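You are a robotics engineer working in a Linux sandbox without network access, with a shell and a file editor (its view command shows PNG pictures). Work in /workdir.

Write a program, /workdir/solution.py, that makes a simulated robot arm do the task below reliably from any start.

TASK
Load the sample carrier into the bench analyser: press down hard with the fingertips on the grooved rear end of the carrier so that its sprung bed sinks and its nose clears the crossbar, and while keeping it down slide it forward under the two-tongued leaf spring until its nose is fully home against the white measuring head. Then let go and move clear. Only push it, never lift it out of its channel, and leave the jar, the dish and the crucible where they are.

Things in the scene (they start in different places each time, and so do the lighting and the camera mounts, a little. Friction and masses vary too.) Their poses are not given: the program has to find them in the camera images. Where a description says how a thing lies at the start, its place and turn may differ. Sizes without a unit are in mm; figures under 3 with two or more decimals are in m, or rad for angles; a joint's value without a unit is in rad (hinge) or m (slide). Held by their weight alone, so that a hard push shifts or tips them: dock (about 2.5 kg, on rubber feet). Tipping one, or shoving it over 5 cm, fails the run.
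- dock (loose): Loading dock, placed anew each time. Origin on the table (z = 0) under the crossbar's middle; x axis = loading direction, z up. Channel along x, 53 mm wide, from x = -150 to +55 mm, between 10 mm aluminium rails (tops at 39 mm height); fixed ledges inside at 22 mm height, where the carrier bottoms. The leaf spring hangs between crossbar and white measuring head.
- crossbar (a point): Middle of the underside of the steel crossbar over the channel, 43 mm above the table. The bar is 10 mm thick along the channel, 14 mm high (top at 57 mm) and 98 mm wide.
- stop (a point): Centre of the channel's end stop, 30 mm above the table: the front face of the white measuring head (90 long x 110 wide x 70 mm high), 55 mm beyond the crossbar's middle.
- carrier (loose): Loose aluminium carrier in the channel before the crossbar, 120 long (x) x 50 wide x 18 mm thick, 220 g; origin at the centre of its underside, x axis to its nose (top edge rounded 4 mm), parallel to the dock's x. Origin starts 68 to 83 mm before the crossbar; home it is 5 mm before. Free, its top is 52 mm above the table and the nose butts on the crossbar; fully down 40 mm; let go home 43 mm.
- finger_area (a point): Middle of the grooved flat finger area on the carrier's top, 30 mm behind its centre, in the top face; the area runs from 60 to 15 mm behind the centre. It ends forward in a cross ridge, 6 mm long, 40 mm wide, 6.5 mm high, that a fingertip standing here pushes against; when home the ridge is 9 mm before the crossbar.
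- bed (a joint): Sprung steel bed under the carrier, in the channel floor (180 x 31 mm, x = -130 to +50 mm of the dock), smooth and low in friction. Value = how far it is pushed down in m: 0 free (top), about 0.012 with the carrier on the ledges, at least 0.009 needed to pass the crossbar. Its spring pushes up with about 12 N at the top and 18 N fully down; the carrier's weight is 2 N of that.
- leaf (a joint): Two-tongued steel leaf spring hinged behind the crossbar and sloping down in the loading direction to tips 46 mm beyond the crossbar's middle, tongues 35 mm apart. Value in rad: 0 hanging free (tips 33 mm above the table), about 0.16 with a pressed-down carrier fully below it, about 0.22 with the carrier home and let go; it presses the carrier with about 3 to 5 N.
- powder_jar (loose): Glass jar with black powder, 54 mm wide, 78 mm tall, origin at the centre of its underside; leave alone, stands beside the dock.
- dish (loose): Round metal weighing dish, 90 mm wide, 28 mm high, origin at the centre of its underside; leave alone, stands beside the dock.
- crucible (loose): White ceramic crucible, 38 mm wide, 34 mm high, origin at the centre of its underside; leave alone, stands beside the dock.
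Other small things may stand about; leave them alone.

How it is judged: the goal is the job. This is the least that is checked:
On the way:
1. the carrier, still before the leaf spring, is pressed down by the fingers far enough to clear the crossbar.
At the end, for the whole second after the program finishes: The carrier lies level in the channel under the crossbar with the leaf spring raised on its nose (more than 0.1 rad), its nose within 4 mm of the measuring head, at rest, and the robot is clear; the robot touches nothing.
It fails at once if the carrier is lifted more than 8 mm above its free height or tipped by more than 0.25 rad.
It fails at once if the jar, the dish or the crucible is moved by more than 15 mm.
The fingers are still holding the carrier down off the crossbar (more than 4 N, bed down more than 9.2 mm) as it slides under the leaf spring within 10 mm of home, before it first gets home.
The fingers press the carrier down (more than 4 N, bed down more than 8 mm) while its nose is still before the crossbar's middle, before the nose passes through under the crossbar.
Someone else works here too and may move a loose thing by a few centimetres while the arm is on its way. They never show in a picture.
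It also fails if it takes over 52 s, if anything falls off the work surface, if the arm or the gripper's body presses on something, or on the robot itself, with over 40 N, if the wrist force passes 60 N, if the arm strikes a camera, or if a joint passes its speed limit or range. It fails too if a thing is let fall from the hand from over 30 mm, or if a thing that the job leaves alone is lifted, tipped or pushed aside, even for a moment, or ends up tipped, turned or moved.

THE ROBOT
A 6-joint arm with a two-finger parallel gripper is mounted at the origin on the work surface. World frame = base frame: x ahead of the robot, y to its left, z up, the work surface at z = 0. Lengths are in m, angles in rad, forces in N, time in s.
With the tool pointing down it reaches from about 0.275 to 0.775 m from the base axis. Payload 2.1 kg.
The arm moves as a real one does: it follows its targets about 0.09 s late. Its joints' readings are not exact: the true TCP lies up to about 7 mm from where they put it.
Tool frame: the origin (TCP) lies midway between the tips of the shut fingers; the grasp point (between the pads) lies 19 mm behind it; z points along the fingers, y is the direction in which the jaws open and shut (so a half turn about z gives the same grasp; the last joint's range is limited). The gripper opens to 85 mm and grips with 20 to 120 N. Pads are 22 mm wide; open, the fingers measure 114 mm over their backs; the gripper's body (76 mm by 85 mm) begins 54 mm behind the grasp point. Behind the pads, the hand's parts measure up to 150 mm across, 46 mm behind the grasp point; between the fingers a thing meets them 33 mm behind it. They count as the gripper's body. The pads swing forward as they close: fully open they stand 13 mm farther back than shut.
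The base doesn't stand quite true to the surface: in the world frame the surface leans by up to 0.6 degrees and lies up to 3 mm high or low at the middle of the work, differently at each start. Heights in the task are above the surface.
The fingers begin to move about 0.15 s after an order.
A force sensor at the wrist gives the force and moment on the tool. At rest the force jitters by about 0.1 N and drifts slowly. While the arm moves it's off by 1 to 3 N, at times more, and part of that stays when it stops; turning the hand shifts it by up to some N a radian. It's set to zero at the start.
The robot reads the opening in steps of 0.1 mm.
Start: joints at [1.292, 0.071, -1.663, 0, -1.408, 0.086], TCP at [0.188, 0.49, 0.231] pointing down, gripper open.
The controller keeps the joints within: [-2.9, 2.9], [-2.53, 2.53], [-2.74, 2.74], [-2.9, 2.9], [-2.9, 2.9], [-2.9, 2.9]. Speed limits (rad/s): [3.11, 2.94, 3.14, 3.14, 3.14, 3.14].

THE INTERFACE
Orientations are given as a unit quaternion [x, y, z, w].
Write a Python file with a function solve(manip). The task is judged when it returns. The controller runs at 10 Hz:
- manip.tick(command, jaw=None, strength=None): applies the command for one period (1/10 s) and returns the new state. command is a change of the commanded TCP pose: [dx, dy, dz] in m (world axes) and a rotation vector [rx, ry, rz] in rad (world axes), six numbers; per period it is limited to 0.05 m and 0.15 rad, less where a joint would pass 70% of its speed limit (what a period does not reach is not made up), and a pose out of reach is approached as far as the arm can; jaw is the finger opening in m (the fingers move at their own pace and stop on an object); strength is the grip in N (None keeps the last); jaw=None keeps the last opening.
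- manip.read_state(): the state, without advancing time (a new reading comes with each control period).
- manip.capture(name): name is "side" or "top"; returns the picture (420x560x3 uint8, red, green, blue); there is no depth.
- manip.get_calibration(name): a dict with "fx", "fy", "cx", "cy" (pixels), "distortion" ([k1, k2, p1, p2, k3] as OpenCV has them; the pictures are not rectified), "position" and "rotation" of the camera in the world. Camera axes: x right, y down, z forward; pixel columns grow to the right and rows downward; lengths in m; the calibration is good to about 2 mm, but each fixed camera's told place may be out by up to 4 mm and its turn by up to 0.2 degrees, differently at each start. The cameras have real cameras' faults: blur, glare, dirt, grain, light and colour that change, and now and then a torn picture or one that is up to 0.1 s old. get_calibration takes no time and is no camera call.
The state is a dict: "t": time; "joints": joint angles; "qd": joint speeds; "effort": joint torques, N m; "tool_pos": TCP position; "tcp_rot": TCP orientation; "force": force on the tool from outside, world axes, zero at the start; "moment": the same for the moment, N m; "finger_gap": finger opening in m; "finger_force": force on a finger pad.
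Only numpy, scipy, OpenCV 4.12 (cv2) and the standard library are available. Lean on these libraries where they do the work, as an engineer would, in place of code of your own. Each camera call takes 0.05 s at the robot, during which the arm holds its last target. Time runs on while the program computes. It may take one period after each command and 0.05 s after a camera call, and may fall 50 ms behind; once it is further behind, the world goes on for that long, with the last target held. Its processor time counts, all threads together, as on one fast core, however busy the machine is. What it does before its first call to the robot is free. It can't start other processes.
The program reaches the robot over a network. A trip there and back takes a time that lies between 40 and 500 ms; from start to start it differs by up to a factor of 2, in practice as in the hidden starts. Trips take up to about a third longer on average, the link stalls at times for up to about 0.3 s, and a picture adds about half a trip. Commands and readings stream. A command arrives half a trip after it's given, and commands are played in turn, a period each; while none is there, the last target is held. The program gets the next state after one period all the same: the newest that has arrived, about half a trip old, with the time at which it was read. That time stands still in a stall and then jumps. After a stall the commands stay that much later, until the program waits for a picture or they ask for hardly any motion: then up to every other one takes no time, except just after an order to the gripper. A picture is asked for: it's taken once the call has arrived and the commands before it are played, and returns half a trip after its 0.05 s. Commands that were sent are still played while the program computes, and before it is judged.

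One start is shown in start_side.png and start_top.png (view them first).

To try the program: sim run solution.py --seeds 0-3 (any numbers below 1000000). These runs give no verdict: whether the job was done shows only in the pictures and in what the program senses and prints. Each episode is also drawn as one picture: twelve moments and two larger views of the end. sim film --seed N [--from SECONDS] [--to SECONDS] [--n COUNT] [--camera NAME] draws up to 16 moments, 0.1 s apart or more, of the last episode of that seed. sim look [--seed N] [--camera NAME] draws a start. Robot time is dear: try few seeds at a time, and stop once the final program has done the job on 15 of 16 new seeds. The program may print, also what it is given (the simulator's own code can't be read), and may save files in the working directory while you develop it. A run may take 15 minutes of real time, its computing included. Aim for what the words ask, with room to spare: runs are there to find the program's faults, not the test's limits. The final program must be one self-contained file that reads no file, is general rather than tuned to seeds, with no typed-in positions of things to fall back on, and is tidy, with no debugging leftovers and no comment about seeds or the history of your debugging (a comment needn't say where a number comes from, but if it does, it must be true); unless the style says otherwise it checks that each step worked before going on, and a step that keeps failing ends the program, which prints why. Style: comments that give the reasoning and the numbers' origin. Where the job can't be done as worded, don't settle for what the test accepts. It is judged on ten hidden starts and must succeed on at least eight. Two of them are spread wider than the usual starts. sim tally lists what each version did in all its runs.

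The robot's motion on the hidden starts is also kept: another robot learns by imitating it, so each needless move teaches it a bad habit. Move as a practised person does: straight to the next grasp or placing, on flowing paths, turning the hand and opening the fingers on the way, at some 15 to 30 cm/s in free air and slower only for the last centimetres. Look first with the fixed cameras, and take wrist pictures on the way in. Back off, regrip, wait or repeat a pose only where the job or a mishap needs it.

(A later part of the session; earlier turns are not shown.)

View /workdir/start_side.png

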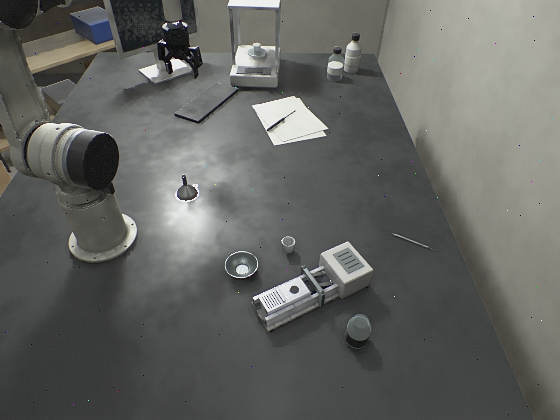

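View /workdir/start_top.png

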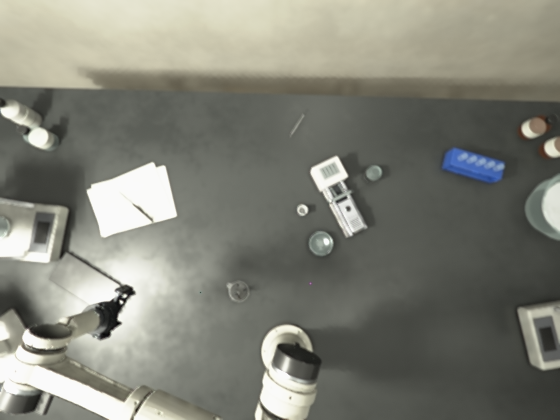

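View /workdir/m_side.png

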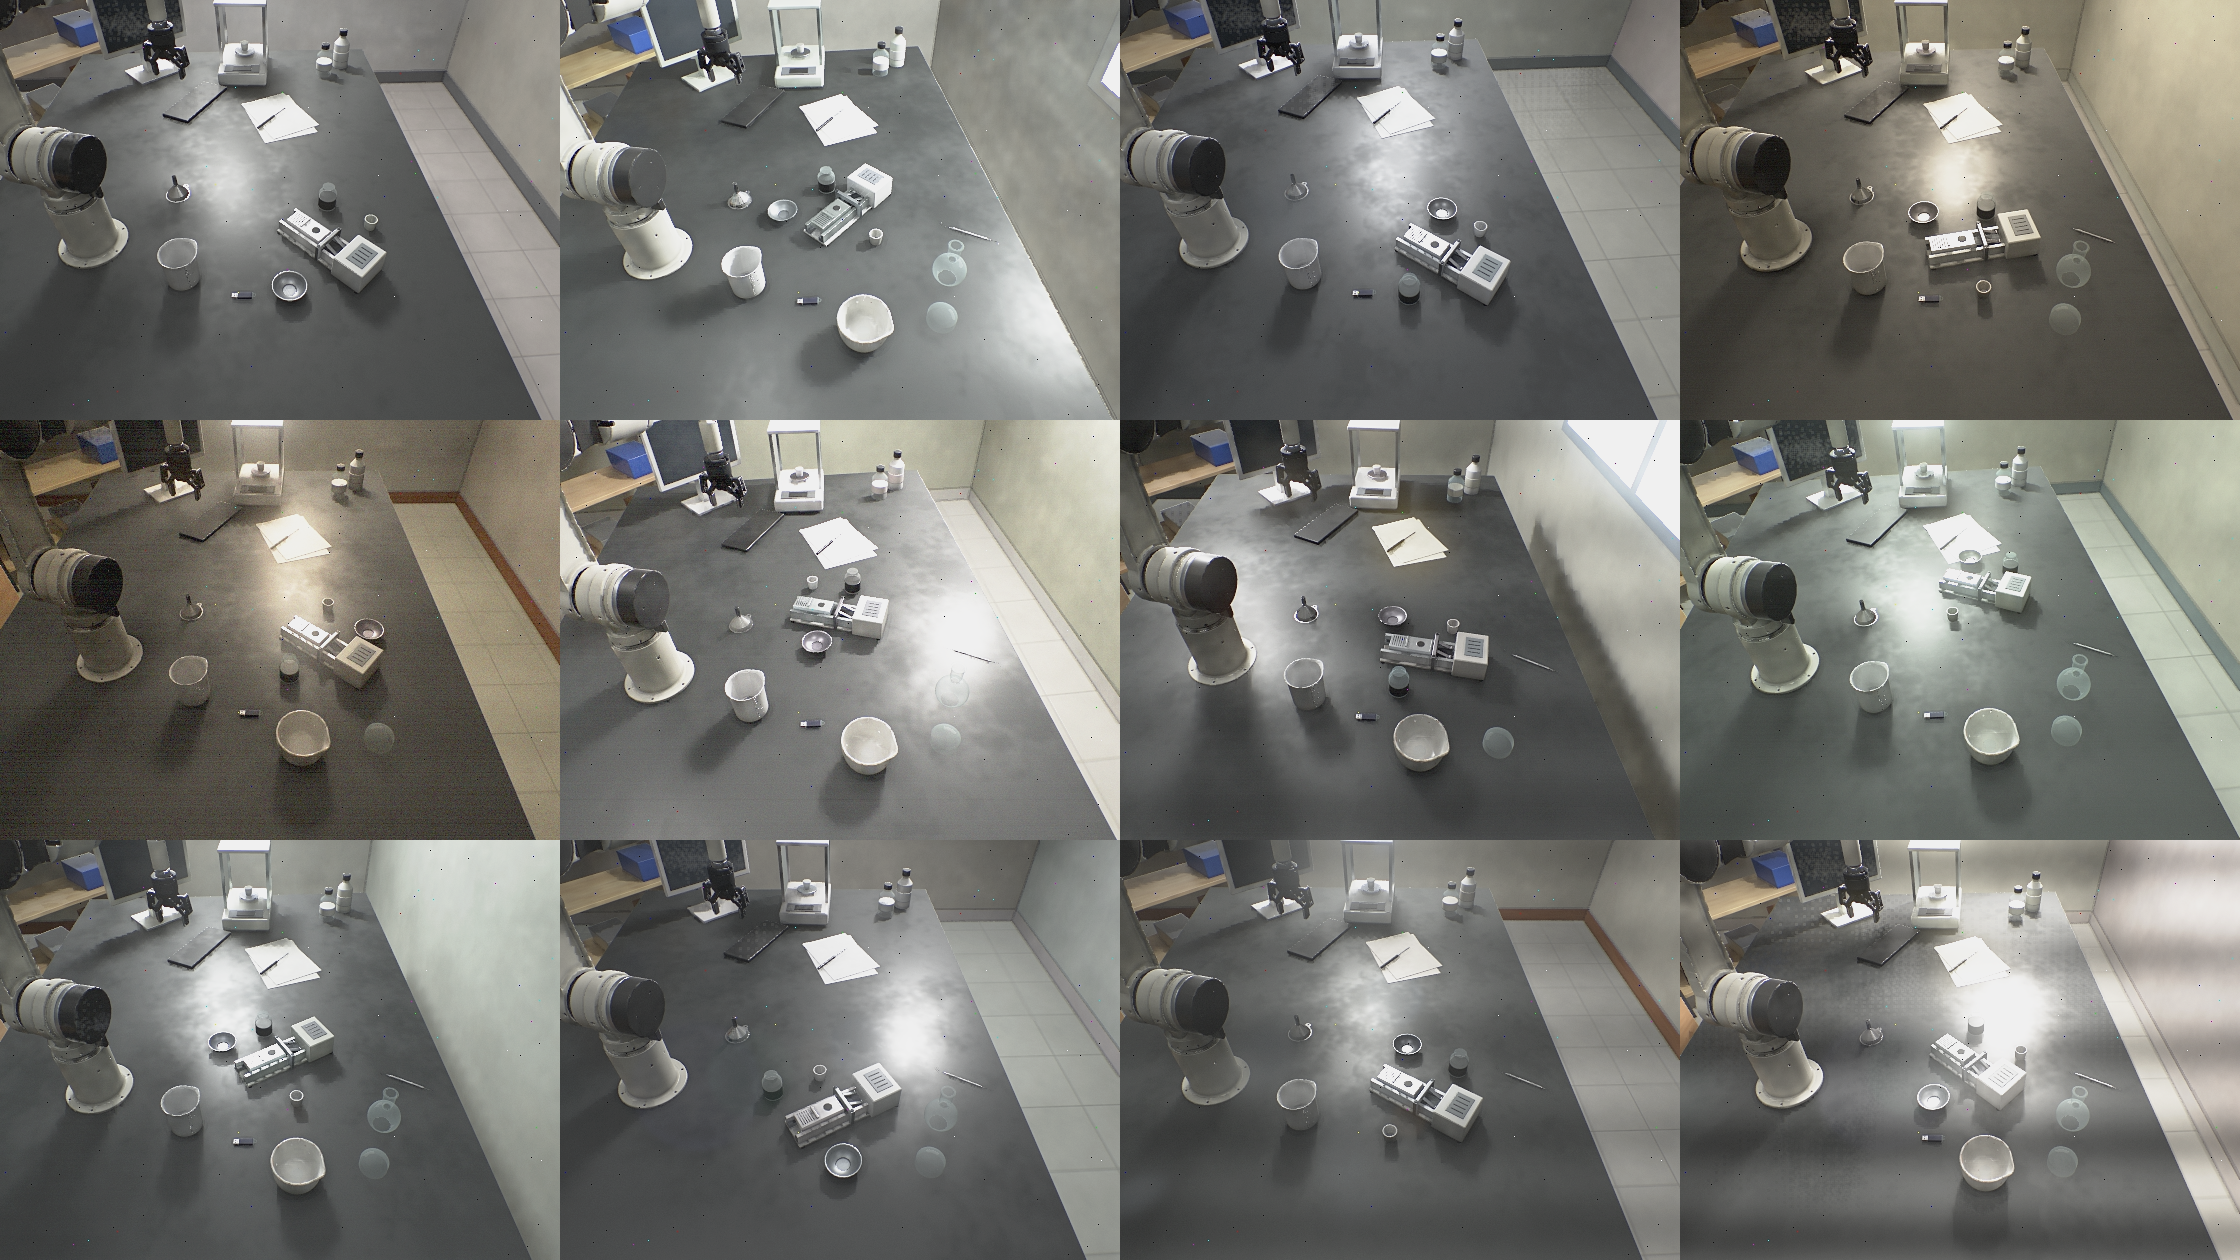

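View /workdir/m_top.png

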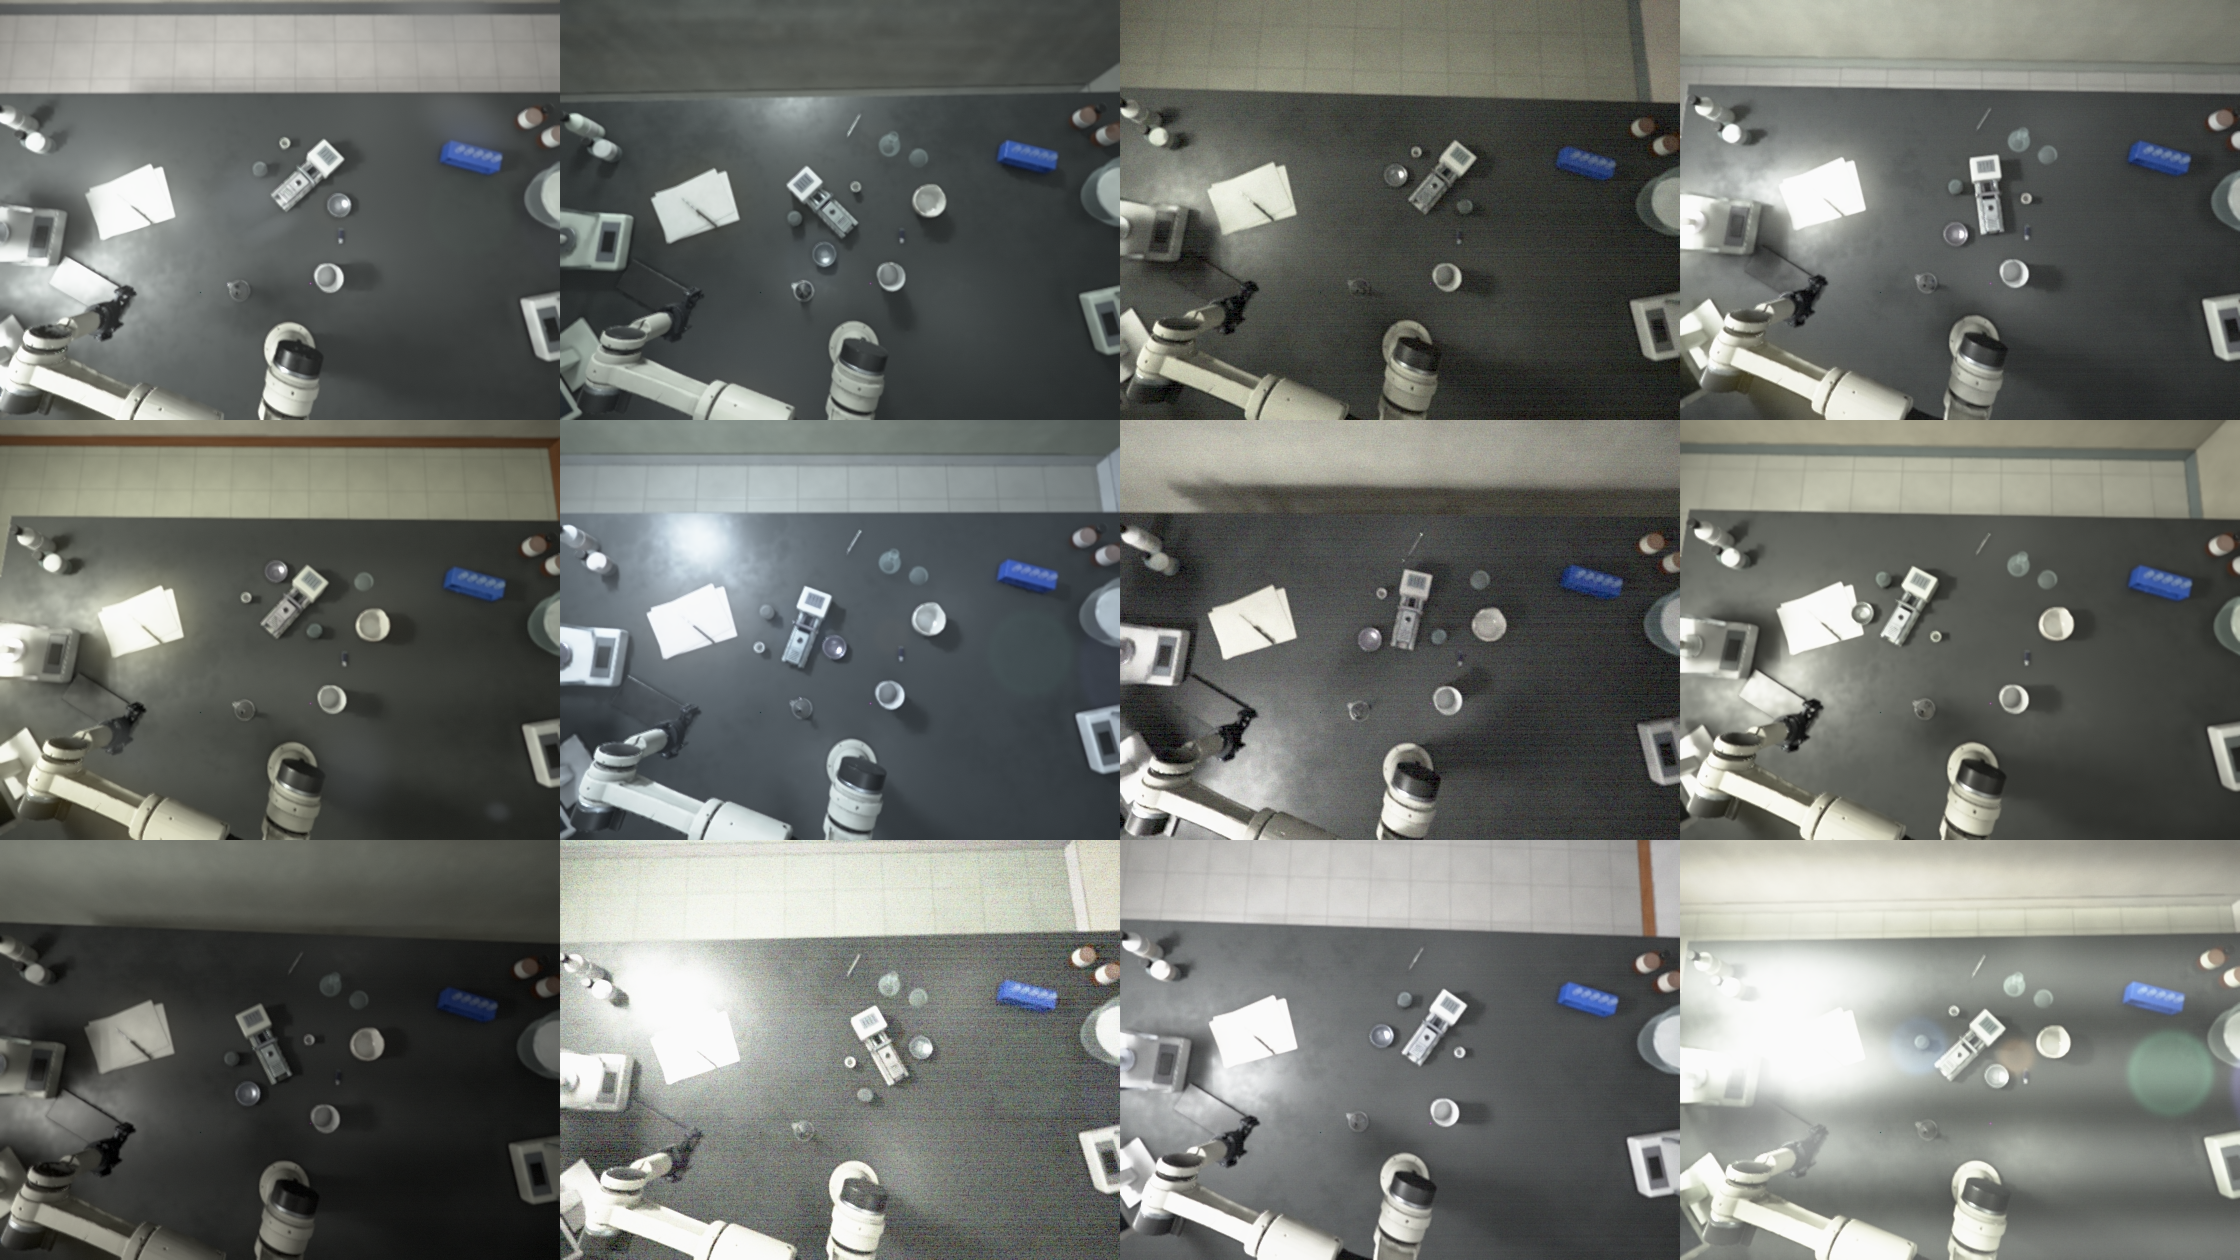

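```bash
cd /workdir; cat > util.py <<'E'
import numpy as np, cv2, pickle, glob
from scipy.spatial.transform import Rotation as R
def proj(c,P):
    p=(np.asarray(P,float)-c['position'])@R.from_quat(c['rotation']).as_matrix()
    x,y=p[...,0]/p[...,2],p[...,1]/p[...,2]; k1,k2,p1,p2,k3=c['distortion']; r=x*x+y*y
    g=1+r*(k1+r*(k2+r*k3))
    return np.stack([c['fx']*(x*g+2*p1*x*y+p2*(r+2*x*x))+c['cx'],c['fy']*(y*g+p1*(r+2*y*y)+2*p2*x*y)+c['cy']],-1)
def ortho(c,im,pose,z,xs,ys):
    X,Y=np.meshgrid(xs,ys); co,s=np.cos(pose[2]),np.sin(pose[2])
    uv=proj(c,np.stack([pose[0]+co*X-s*Y,pose[1]+s*X+co*Y,0*X+z],-1)).astype(np.float32)
    return cv2.remap(im,uv[...,0],uv[...,1],cv2.INTER_CUBIC)
E
python -c "
from util import *
rows=[]
for f in sorted(glob.glob('data/g*')):
    d=pickle.load(open(f,'rb'))
    rows.append(np.hstack([ortho(d['cal'][n],d['im'][n][0],(0,0,0),.07,np.arange(.3,.8,.001),np.arange(.2,-.25,-.001)) for n in ('side','top')]))
cv2.imwrite('z.png',np.vstack([np.hstack(rows[:2]),np.hstack(rows[2:])]))"
```

View /workdir/z.png

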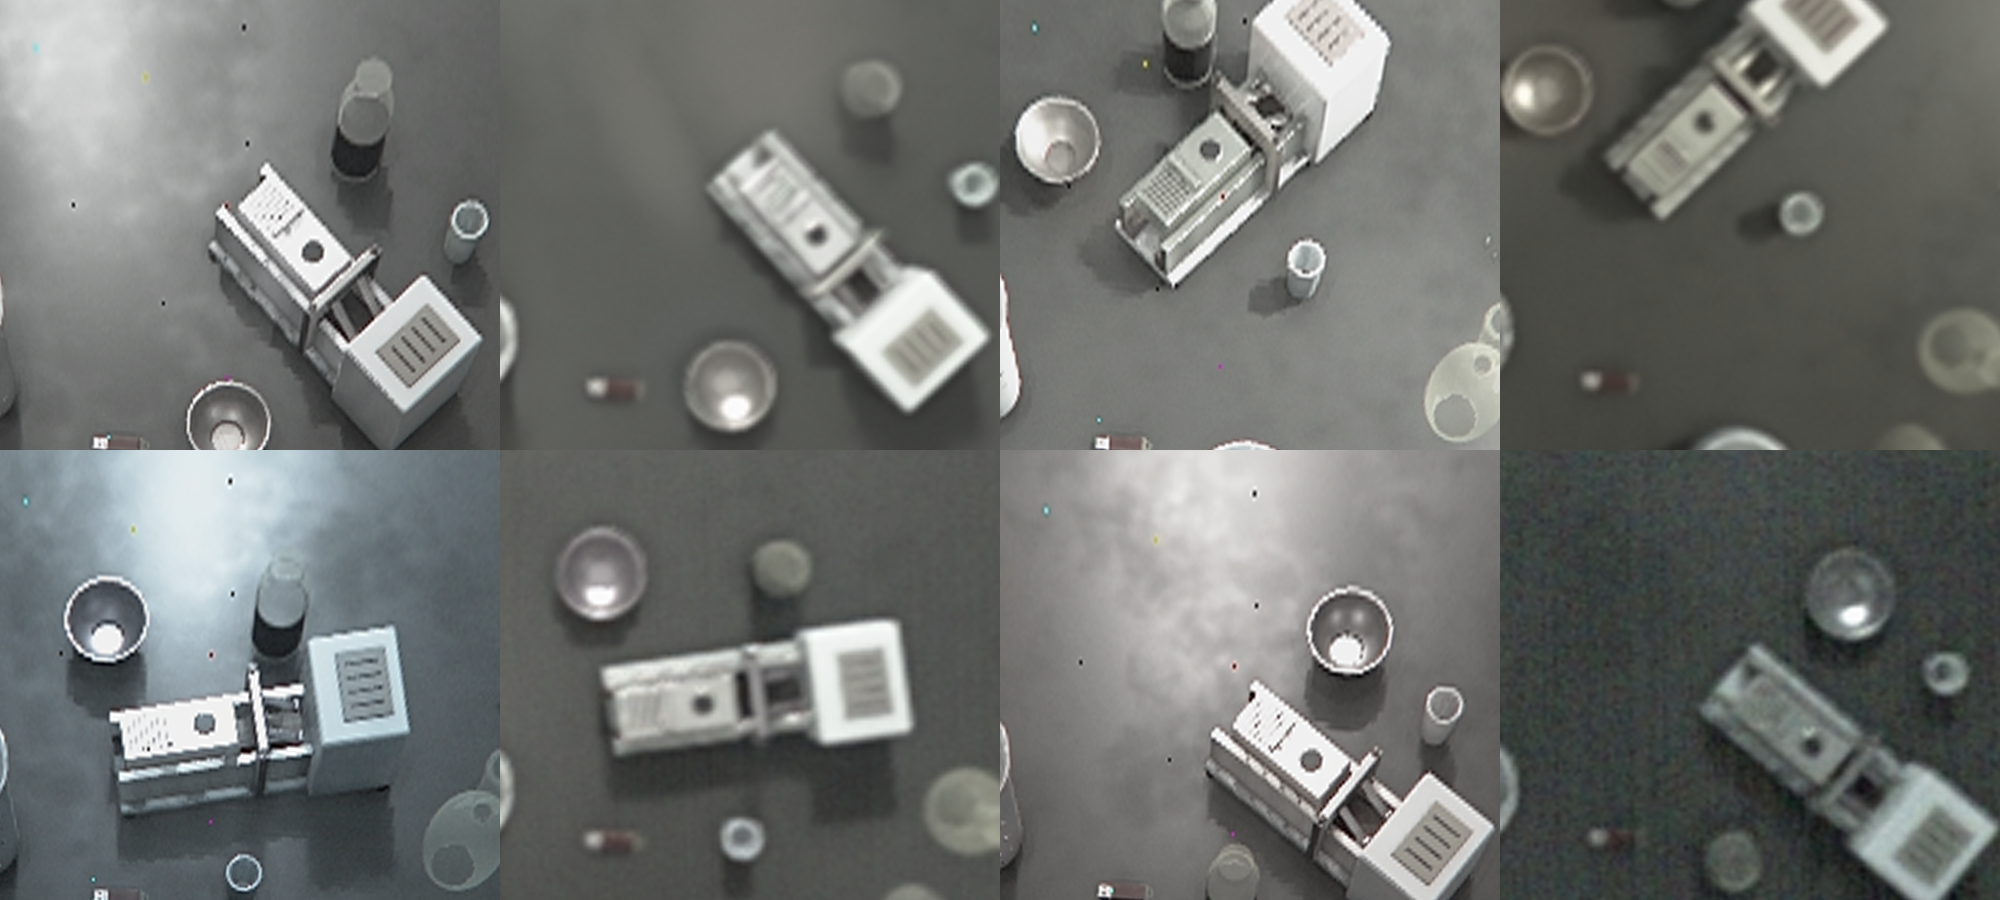

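```bash
cd /workdir; cat > meas.py <<'E'
from util import *
from scipy.optimize import minimize
from scipy.ndimage import map_coordinates as mc
guess=[(.718,-.146,-.82),(.625,.18,.78),(.665,-.035,.08),(.732,-.19,-.72)]
def rect(cx,a,b,z,pol):
    P=[];N=[]
    for t in np.linspace(-.8,.8,15):
        for s in(-1,1):
            P+=[(cx+s*a,t*b,z),(cx+t*a,s*b,z)];N+=[(s*pol,0,0),(0,s*pol,0)]
    return np.array(P),np.array(N)
rows=[]
for f,g in zip(sorted(glob.glob('data/g*')),guess):
    d=pickle.load(open(f,'rb'));row=[]
    for n in('side','top'):
        c=d['cal'][n];im=np.mean(d['im'][n],0).astype(np.float32);gr=cv2.GaussianBlur(im.mean(2),(0,0),.7)
        def sc(p):
            P,N=rect(0,p[3],p[4],.0705,1); M=R.from_rotvec([0,0,p[2]*10]).as_matrix()
            f=lambda Q:mc(gr,proj(c,Q@M.T+[p[0],p[1],0]).T[::-1],order=3,prefilter=False)
            return -(f(P+N*.002)-f(P-N*.002)).mean()
        x0=np.array([g[0],g[1],g[2]/10,.025,.035])
        p=minimize(sc,x0,method='Nelder-Mead',options=dict(initial_simplex=np.vstack([x0,x0+np.eye(5)*.003]),xatol=1e-5,maxfev=3000)).x
        print(n,p.round(4)); th=p[2]*10
        pose=(p[0]-.1*np.cos(th),p[1]-.1*np.sin(th),th)
        a=ortho(c,im,pose,.07,np.arange(.04,.16,1/3000),np.arange(.075,-.075,-1/3000))
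        b=ortho(c,im,pose,.052,np.arange(-.17,.04,1/3000),np.arange(.075,-.075,-1/3000))
        o=np.clip(np.hstack([b,a]),0,255).astype(np.uint8)
        for x in range(-160,160,20):
            cv2.line(o,((x+170)*3,215),((x+170)*3,235),(0,0,255));cv2.putText(o,str(x),((x+170)*3-10,440),0,.4,(0,255,255))
        row.append(o)
    rows.append(np.hstack(row))
cv2.imwrite('z.png',np.vstack(rows))
E
python meas.py
```

View /workdir/z.png

```text
side [ 0.7175 -0.1465 -0.0821  0.0256  0.0363]
top [ 0.722  -0.147  -0.0822  0.0241  0.0338]
side [0.6229 0.1746 0.0758 0.0244 0.0341]
top [0.6198 0.1871 0.0753 0.0239 0.0343]
side [ 0.6636 -0.0347  0.0143  0.0259  0.0357]
top [ 0.6642 -0.0335  0.0142  0.0237  0.0336]
side [ 0.7315 -0.1939 -0.0694  0.0251  0.0361]
top [ 0.7328 -0.1961 -0.0693  0.0243  0.0345]
```

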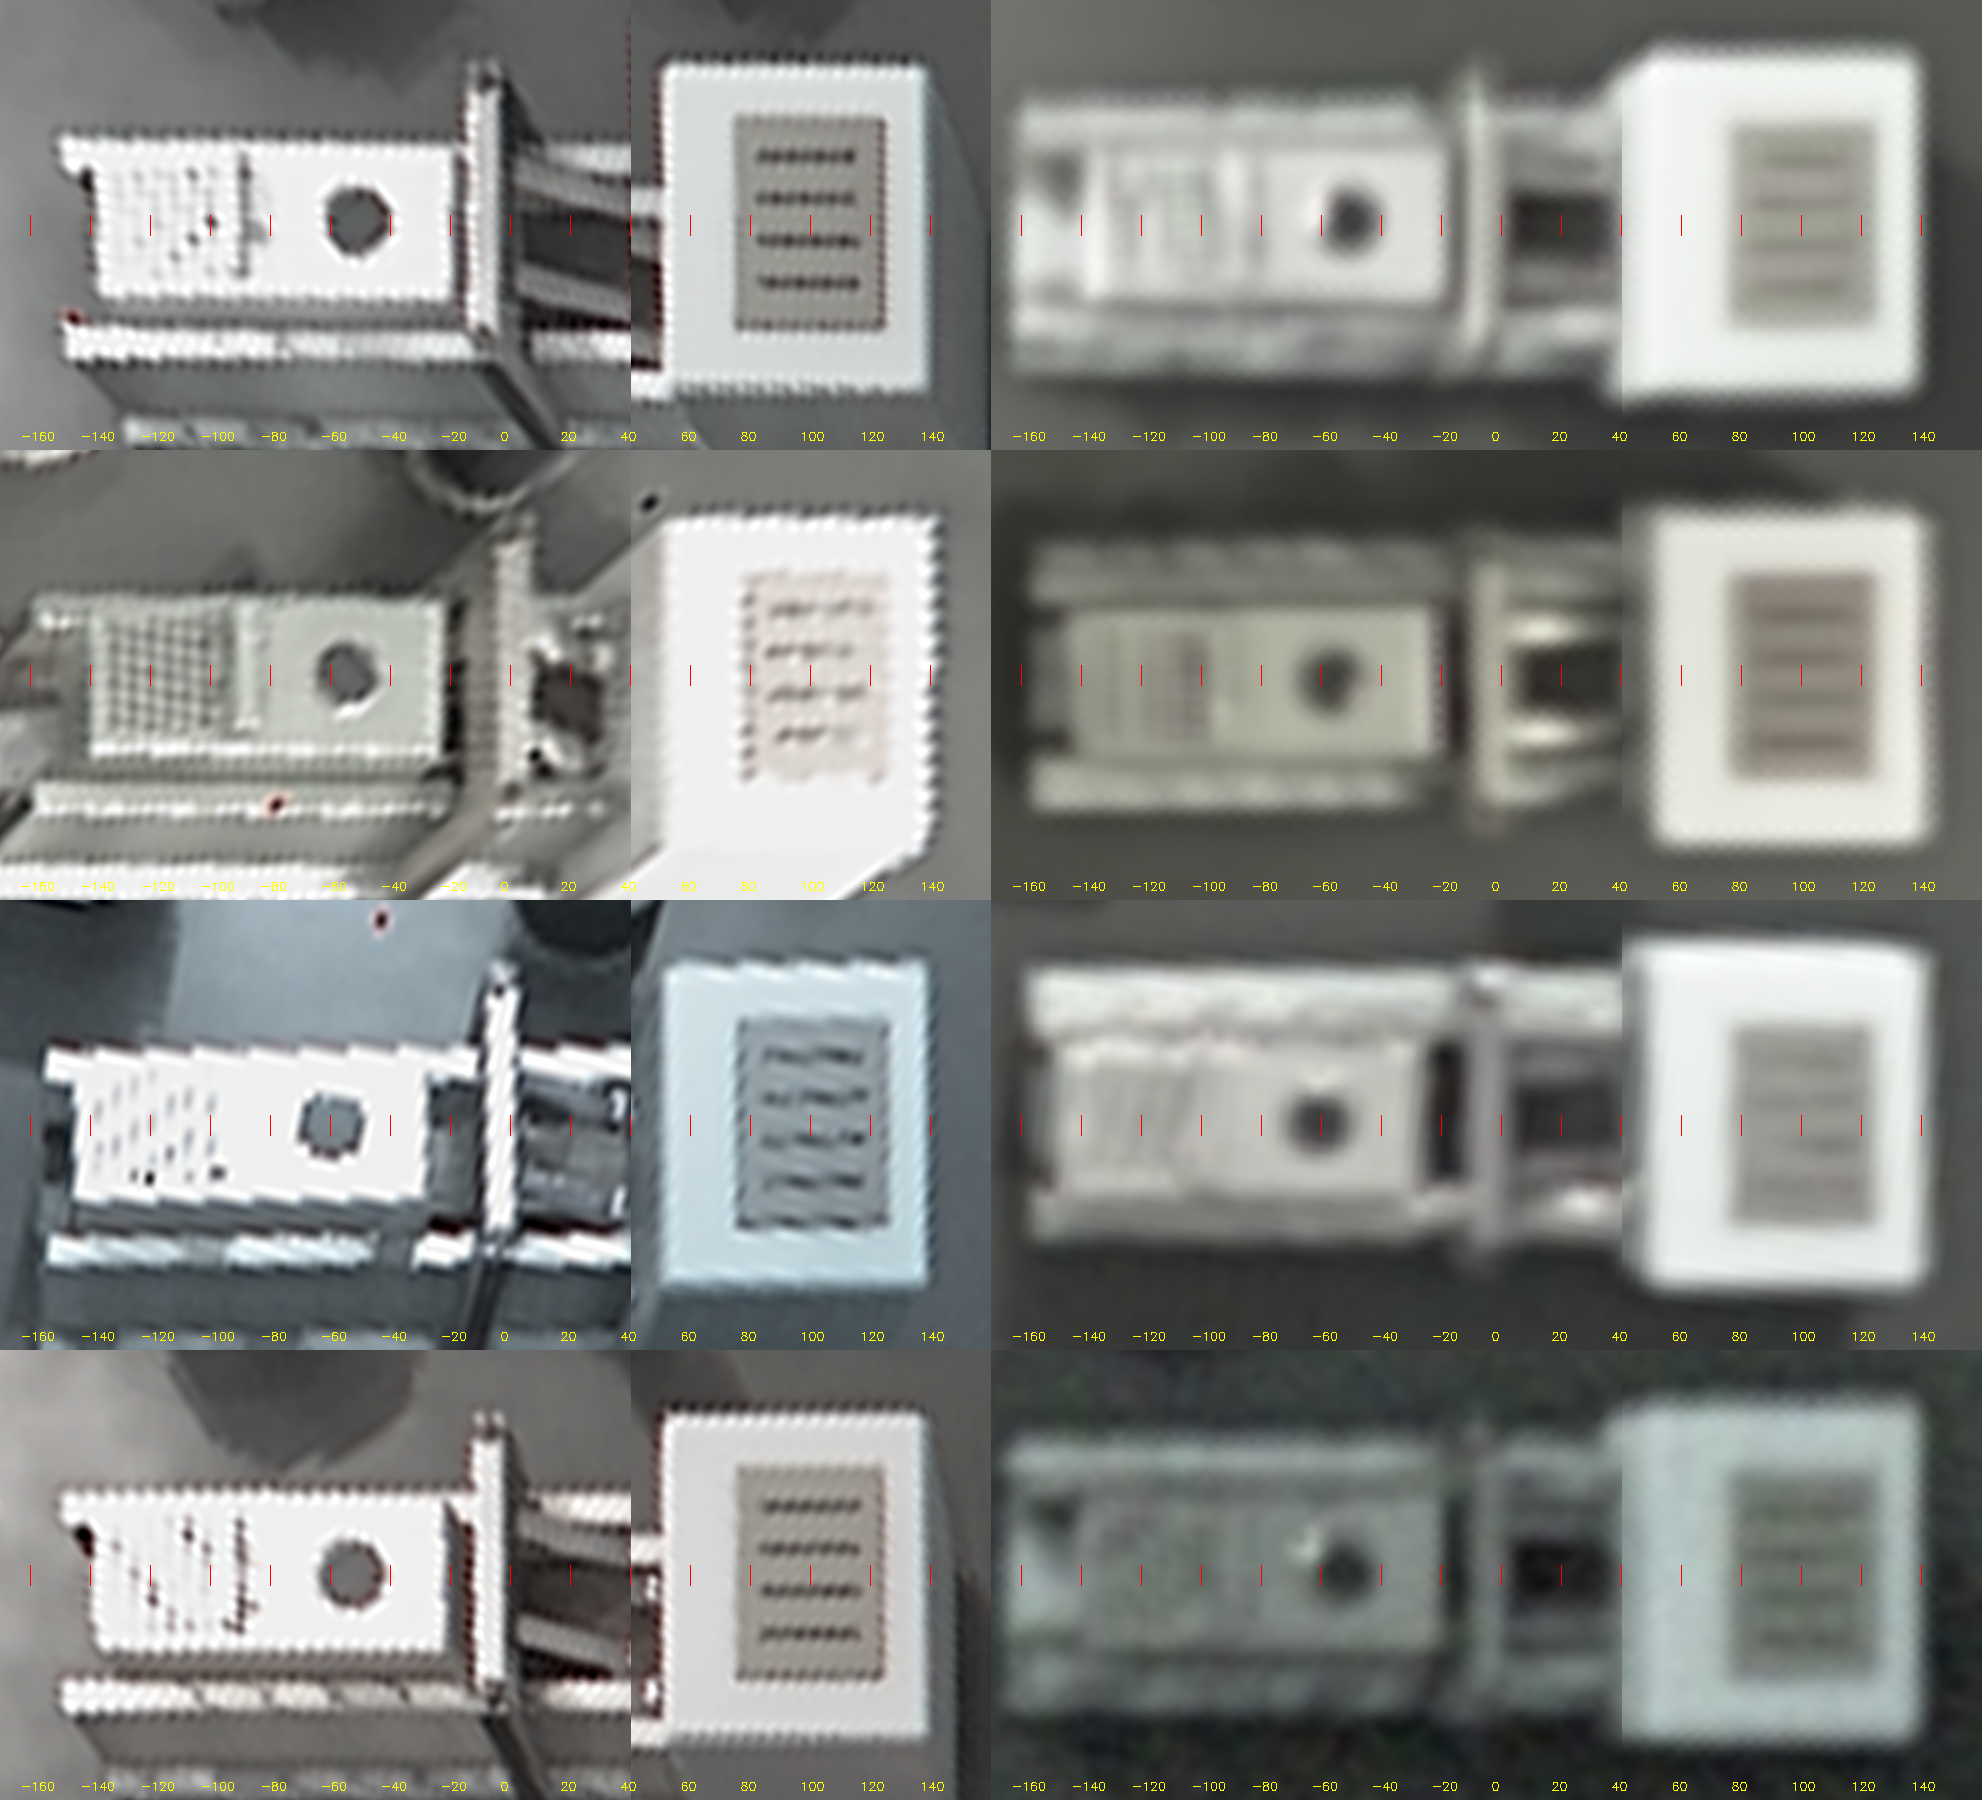

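```bash
cd /workdir; cat > vis.py <<'E'
from collections import namedtuple

import cv2
import numpy as np
from scipy.ndimage import map_coordinates
from scipy.optimize import minimize
from scipy.spatial.transform import Rotation

# ---------------------------------------------------------------------------
# Geometry, in m, in the dock's frame (x = loading direction, 0 at the crossbar)
# ---------------------------------------------------------------------------
# From the task's description.
HEAD_X, HEAD_HALF, HEAD_TOP = 0.100, (0.045, 0.055), 0.070
CARRIER_HALF = (0.060, 0.025)
TOP_FREE, TOP_HOME = 0.052, 0.043   # carrier's top: free, and let go under the bar
HOME_X = -0.005                     # carrier's centre when home
RIDGE_X = -0.015                    # ridge's rear face, from the carrier's centre
BED_TRAVEL = 0.012
# Measured in rectified pictures: the grey vent panel on the head, and the
# dark round well in the carrier (from the carrier's centre).
PANEL_X, PANEL_HALF = 0.105, (0.025, 0.035)
WELL_X, WELL_RADIUS = 0.028, 0.011

# x, y, yaw: the dock in the world.  slide: the carrier's centre along the channel.
Dock = namedtuple("Dock", "x y yaw slide")


def turn(yaw):
    c, s = np.cos(yaw), np.sin(yaw)
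    return np.array([[c, -s], [s, c]])


# ---------------------------------------------------------------------------
# Vision: fit the dock's known edges to a picture
# ---------------------------------------------------------------------------
def rectangle_edges(centre_x, half, step=0.005):
    """Points on a rectangle's sides (not its blurred corners), and outward normals."""
    points, normals = [], []
    for axis in (0, 1):
        reach = half[1 - axis] - 0.004
        for along in np.linspace(-reach, reach, int(2 * reach / step) + 1):
            for sign in (-1, 1):
                normal = sign * np.eye(2)[axis]
                points.append(normal * half[axis] + along * np.eye(2)[1 - axis] + [centre_x, 0])
                normals.append(normal)
    return np.array(points), np.array(normals)


def head_edges():
    """Edges on the head's top; each normal points to the brighter side."""
    panel, panel_out = rectangle_edges(PANEL_X, PANEL_HALF)
    rim, rim_out = rectangle_edges(HEAD_X, HEAD_HALF, step=0.008)
    return np.vstack([panel, rim]), np.vstack([panel_out, -rim_out])


def carrier_edges():
    """Edges on the carrier's top; each normal points to the brighter side."""
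    angles = np.linspace(0, 2 * np.pi, 28, endpoint=False)
    well_out = np.c_[np.cos(angles), np.sin(angles)]
    rim, rim_out = rectangle_edges(0, CARRIER_HALF, step=0.006)
    return (np.vstack([well_out * WELL_RADIUS + [WELL_X, 0], rim]),
            np.vstack([well_out, -rim_out]))


HEAD_EDGES, CARRIER_EDGES = head_edges(), carrier_edges()


class EdgeMap:
    """A picture's brightness gradient on a level plane, as seen from above.

    The gradient is divided by its local strength, so a faint edge in glare
    counts about as much as a strong one, whatever the light.
    """

    def __init__(self, grey, calib, height, centre, half, cell):
        self.cell = cell
        self.corner = np.asarray(centre) - half
        x, y = np.meshgrid(*[self.corner[i] + cell * np.arange(int(2 * half[i] / cell))
                             for i in (0, 1)], indexing="ij")
        # initUndistortRectifyMap takes any 3x3 map from output cells to camera rays.
        plane = np.array([[0, cell, self.corner[0]], [cell, 0, self.corner[1]], [0, 0, height]])
        plane[:, 2] -= calib["position"]
        to_ray = Rotation.from_quat(calib["rotation"]).as_matrix().T @ plane
        lens = np.array([[calib["fx"], 0, calib["cx"]], [0, calib["fy"], calib["cy"]], [0, 0, 1]])
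        u, v = cv2.initUndistortRectifyMap(lens, np.asarray(calib["distortion"], float), np.eye(3),
                                           np.linalg.inv(to_ray), x.shape[::-1], cv2.CV_32FC1)
        flat = cv2.remap(grey, u, v, cv2.INTER_CUBIC, borderMode=cv2.BORDER_REPLICATE)
        flat = cv2.GaussianBlur(flat, (0, 0), max(0.0018 / cell, 0.7))
        grad = np.dstack([cv2.Sobel(flat, -1, 0, 1), cv2.Sobel(flat, -1, 1, 0)]) / (8000 * cell)
        power = cv2.GaussianBlur((grad ** 2).sum(2), (0, 0), 0.007 / cell)
        # The floor of 1 grey level per mm keeps grain on plain surfaces small.
        self.grad = (grad / np.sqrt(power + 1.0)[..., None]).astype(np.float32)

    def response(self, edges, origin, yaw):
        """How well each edge point, placed at this pose, meets an edge in the picture."""
        rot = turn(yaw)
        cells = ((edges[0] @ rot.T + origin - self.corner) / self.cell).T
        normals = edges[1] @ rot.T
        return sum(map_coordinates(self.grad[..., i], cells, order=1) * normals[:, i]
                   for i in (0, 1))


def head_candidates(grey, calib, centre, half, count):
    """The likeliest (centre, yaw) of the head in a region, by template matching."""
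    cell, radius = 0.004, 18
    edge_map = EdgeMap(grey, calib, HEAD_TOP, centre, np.add(half, radius * cell), cell)
    yaws = np.radians(np.arange(0, 360, 10))
    scores = []
    for yaw in yaws:
        template = np.zeros((2 * radius + 1, 2 * radius + 1, 2), np.float32)
        cells = np.rint((HEAD_EDGES[0] - [HEAD_X, 0]) @ turn(yaw).T / cell).astype(int) + radius
        np.add.at(template, tuple(cells.T), HEAD_EDGES[1] @ turn(yaw).T)
        scores.append(cv2.matchTemplate(edge_map.grad, template, cv2.TM_CCORR))
    best, best_yaw = np.max(scores, 0), yaws[np.argmax(scores, 0)]
    found = []
    for _ in range(count):
        i, j = np.unravel_index(best.argmax(), best.shape)
        found.append((edge_map.corner + cell * (np.array([i, j]) + radius), best_yaw[i, j]))
        cv2.circle(best, (int(j), int(i)), 10, -np.inf, -1)
    return found


def fit_dock(grey, calib, head, yaw, top, slides):
    """Refine a rough head pose to a Dock; returns it with its head and carrier scores."""
    half, cell = np.array([0.09, 0.09]), 0.0015
    head_map = EdgeMap(grey, calib, HEAD_TOP, head, half, cell)
    carrier_map = EdgeMap(grey, calib, top, head, half + 0.18, cell)

    def scores(p):
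        centre, yaw, slide = p[:2], p[2], p[3]
        axis = turn(yaw)[:, 0]
        origin = centre - HEAD_X * axis
        return (head_map.response(HEAD_EDGES, origin, yaw).mean(),
                carrier_map.response(CARRIER_EDGES, origin + slide * axis, yaw).mean())

    # The head looks nearly the same after a half turn, and fixes the yaw only
    # to some degrees; the carrier, 17 cm away, settles both.
    turns = yaw + np.radians(np.arange(-8, 9, 2))
    starts = [np.array([*head, a, s]) for a in np.r_[turns, turns + np.pi] for s in slides]
    start = max(starts, key=lambda p: sum(scores(p)))
    simplex = np.vstack([start, start + np.diag([0.003, 0.003, 0.02, 0.003])])
    p = minimize(lambda p: -sum(scores(p)), start, method="Nelder-Mead",
                 options=dict(initial_simplex=simplex, xatol=2e-4, fatol=1e-3, maxfev=250)).x
    origin = p[:2] - HEAD_X * turn(p[2])[:, 0]
    return Dock(*origin, (p[2] + np.pi) % (2 * np.pi) - np.pi, p[3]), scores(p)
E
cat > tv.py <<'E'
from util import *; from vis import *; import time
cv2.setNumThreads(1)
D=[pickle.load(open(f,'rb')) for f in sorted(glob.glob('data/g*'))]
sets=[(d['cal'],{n:d['im'][n][0] for n in d['im']}) for d in D]+[(D[3]['cal'],{n:cv2.imread(f'looks/{n}_{s}.png') for n in('side','top')}) for s in range(24)]
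tiles=[]
for k,(cal,im) in enumerate(sets):
  for n in('side','top'):
    g=im[n].astype(np.float32).mean(2);t=time.process_time()
    c=head_candidates(g,cal[n],(.55,0),(.35,.5),2);t1=time.process_time()
    r=[fit_dock(g,cal[n],h,y,TOP_FREE,np.arange(-.092,-.06,.005)) for h,y in c];t2=time.process_time()
    print(k,n,np.round(r[0][0],4),np.round(r[0][1],2),np.round(r[1][1],2),'%.2f %.2f'%(t1-t,t2-t1))
    d=r[0][0]
    o=ortho(cal[n],im[n],d[:3],.052,np.arange(-.17,.16,.001),np.arange(.07,-.07,-.001))
    for p in CARRIER_EDGES[0]: o[int(round(70-p[1]*1000)),int(round((p[0]+d.slide)*1000+170))]=(0,0,255)
    tiles.append(o)
cv2.imwrite('z.png',np.vstack([np.hstack(tiles[i*6:i*6+6]) for i in range(len(tiles)//6)]))
E
python tv.py
```

View /workdir/z.png

```text
0 side [ 0.6464 -0.0688 -0.8335 -0.0736] [1.66 1.71] [0.5  0.45] 0.34 0.08
0 top [ 0.6501 -0.0693 -0.8214 -0.0726] [1.29 1.27] [0.74 0.3 ] 0.30 0.07
1 side [ 0.5476  0.1024  0.753  -0.078 ] [1.3  1.38] [0.62 0.15] 0.29 0.07
1 top [ 0.5444  0.114   0.7632 -0.0784] [1.5  1.22] [0.52 0.33] 0.28 0.08
2 side [ 0.5593 -0.0497  0.1452 -0.0821] [1.6  1.71] [0.71 0.13] 0.32 0.07
2 top [ 0.5598 -0.0466  0.1401 -0.083 ] [1.33 1.27] [0.82 0.16] 0.33 0.08
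3 side [ 0.6508 -0.1261 -0.6994 -0.0752] [1.6  1.59] [0.64 0.32] 0.33 0.08
3 top [ 0.6516 -0.1285 -0.692  -0.0745] [1.33 1.15] [0.72 0.32] 0.32 0.08
4 side [ 0.6544 -0.0789 -0.8293 -0.0727] [1.64 1.69] [0.49 0.41] 0.32 0.08
4 top [ 0.6596 -0.0699 -0.796  -0.0775] [1.23 1.26] [0.71 0.23] 0.32 0.08
5 side [ 0.5596  0.0822  0.7702 -0.0793] [1.21 1.53] [0.63 0.11] 0.33 0.08
5 top [ 0.5446  0.1033  0.8003 -0.079 ] [1.49 1.22] [0.52 0.33] 0.34 0.08
6 side [ 0.6508 -0.1261 -0.6994 -0.0752] [1.6  1.59] [0.63 0.32] 0.31 0.08
6 top [ 0.6517 -0.1287 -0.6916 -0.0747] [1.32 1.11] [0.65 0.35] 0.32 0.08
7 side [ 0.5852 -0.0619  0.1323 -0.0855] [1.62 1.77] [0.44 0.66] 0.33 0.08
7 top [ 0.5834 -0.0736  0.1291 -0.0848] [1.3  1.27] [0.72 0.27] 0.31 0.08
8 side [ 0.6633 -0.0141 -0.7651 -0.0728] [1.23 1.47] [0.55 0.18] 0.32 0.07
8 top [ 0.6305 -0.0153 -0.707  -0.0739] [1.29 1.16] [0.81 0.12] 0.32 0.07
9 side [ 0.5326  0.132  -0.3103 -0.0795] [1.09 1.33] [0.57 0.13] 0.33 0.08
9 top [ 0.5283  0.1708 -0.3303 -0.0855] [1.39 1.33] [0.87 0.15] 0.33 0.08
10 side [ 0.6234 -0.0312 -0.2649 -0.0681] [1.37 1.41] [0.63 0.4 ] 0.32 0.08
10 top [ 0.603  -0.0029 -0.205  -0.0725] [1.23 1.24] [0.72 0.32] 0.33 0.07
11 side [ 0.6252  0.2522 -0.4204 -0.0755] [1.29 1.29] [0.48 0.36] 0.34 0.08
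11 top [ 0.6099  0.2429 -0.4709 -0.0809] [1.31 1.17] [0.83 0.1 ] 0.32 0.08
12 side [ 0.5418  0.0473  0.46   -0.0671] [1.2  1.48] [0.49 0.55] 0.32 0.08
12 top [ 0.5406  0.095   0.4827 -0.0738] [1.36 1.34] [0.82 0.35] 0.31 0.07
13 side [ 0.5254 -0.1407  0.427  -0.0722] [1.31 1.67] [0.66 0.15] 0.31 0.07
13 top [ 0.5386 -0.1249  0.5104 -0.0741] [0.92 1.36] [0.71 0.37] 0.31 0.08
14 side [ 0.5819 -0.1175 -0.6525 -0.0757] [1.48 1.62] [0.66 0.41] 0.32 0.08
14 top [ 0.6091 -0.096  -0.6055 -0.0777] [1.2  1.28] [0.75 0.22] 0.32 0.07
15 side [ 0.5669 -0.0043 -0.8408 -0.0766] [0.97 1.43] [0.46 0.17] 0.31 0.08
15 top [ 0.5352  0.0008 -0.768  -0.0809] [1.32 1.07] [0.77 0.3 ] 0.32 0.07
16 side [ 0.6085  0.2378 -0.4804 -0.0738] [1.24 1.07] [0.59 0.33] 0.31 0.07
16 top [ 0.62    0.2788 -0.5252 -0.081 ] [1.16 1.07] [0.82 0.13] 0.32 0.08
17 side [ 0.6424  0.1611 -0.3872 -0.0781] [0.85 1.44] [0.56 0.07] 0.33 0.08
17 top [ 0.6459  0.2001 -0.3715 -0.0848] [1.36 1.14] [0.78 0.16] 0.32 0.07
18 side [ 0.6148 -0.0368  0.602  -0.0719] [0.81 1.55] [0.56 0.47] 0.32 0.07
18 top [ 0.6329 -0.0167  0.6072 -0.0779] [1.38 1.31] [0.76 0.09] 0.32 0.09
19 side [ 0.5771  0.1166 -0.7665 -0.0713] [1.31 1.29] [0.41 0.24] 0.33 0.07
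19 top [ 0.5975  0.1317 -0.7678 -0.0758] [1.45 1.14] [0.9  0.18] 0.32 0.08
20 side [ 0.611  -0.1144 -0.2725 -0.0767] [1.63 1.68] [0.5  0.36] 0.33 0.08
20 top [ 0.5831 -0.1362 -0.2183 -0.0771] [1.34 1.29] [0.82 0.37] 0.32 0.08
21 side [ 0.568  -0.1758 -0.2119 -0.0827] [1.56 1.77] [0.73 0.22] 0.31 0.07
21 top [ 0.5713 -0.2058 -0.2351 -0.0849] [1.1  1.29] [0.82 0.14] 0.33 0.08
22 side [ 0.4738  0.1809 -0.6729 -0.0674] [1.32 1.34] [0.53 0.11] 0.32 0.07
22 top [ 0.4997  0.1705 -0.7174 -0.0711] [0.75 1.  ] [0.79 0.19] 0.32 0.08
23 side [ 0.6195  0.1786 -0.7797 -0.0712] [0.86 1.3 ] [0.52 0.27] 0.31 0.07
23 top [ 0.5763  0.2513 -0.7307 -0.0796] [1.41 1.19] [0.9  0.08] 0.32 0.07
24 side [ 0.6034 -0.092   0.0599 -0.077 ] [1.32 1.52] [0.35 0.59] 0.31 0.08
24 top [ 0.5931 -0.0574  0.0527 -0.0797] [1.3  1.25] [0.86 0.11] 0.32 0.08
25 side [ 0.5116 -0.0426 -0.6883 -0.0721] [1.26 1.1 ] [0.53 0.23] 0.31 0.07
25 top [ 0.4977 -0.0062 -0.662  -0.0767] [1.36 1.28] [0.65 0.34] 0.30 0.07
26 side [ 0.6025 -0.1352  0.2559 -0.0729] [1.15 1.46] [0.75 0.12] 0.31 0.07
26 top [ 0.6069 -0.1078  0.2877 -0.0816] [1.23 1.25] [0.67 0.15] 0.31 0.08
27 side [ 0.6821  0.1247 -0.6541 -0.0707] [1.43 1.5 ] [0.68 0.22] 0.30 0.07
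27 top [ 0.6698  0.1359 -0.6602 -0.0746] [1.35 1.2 ] [0.8  0.11] 0.30 0.07
```

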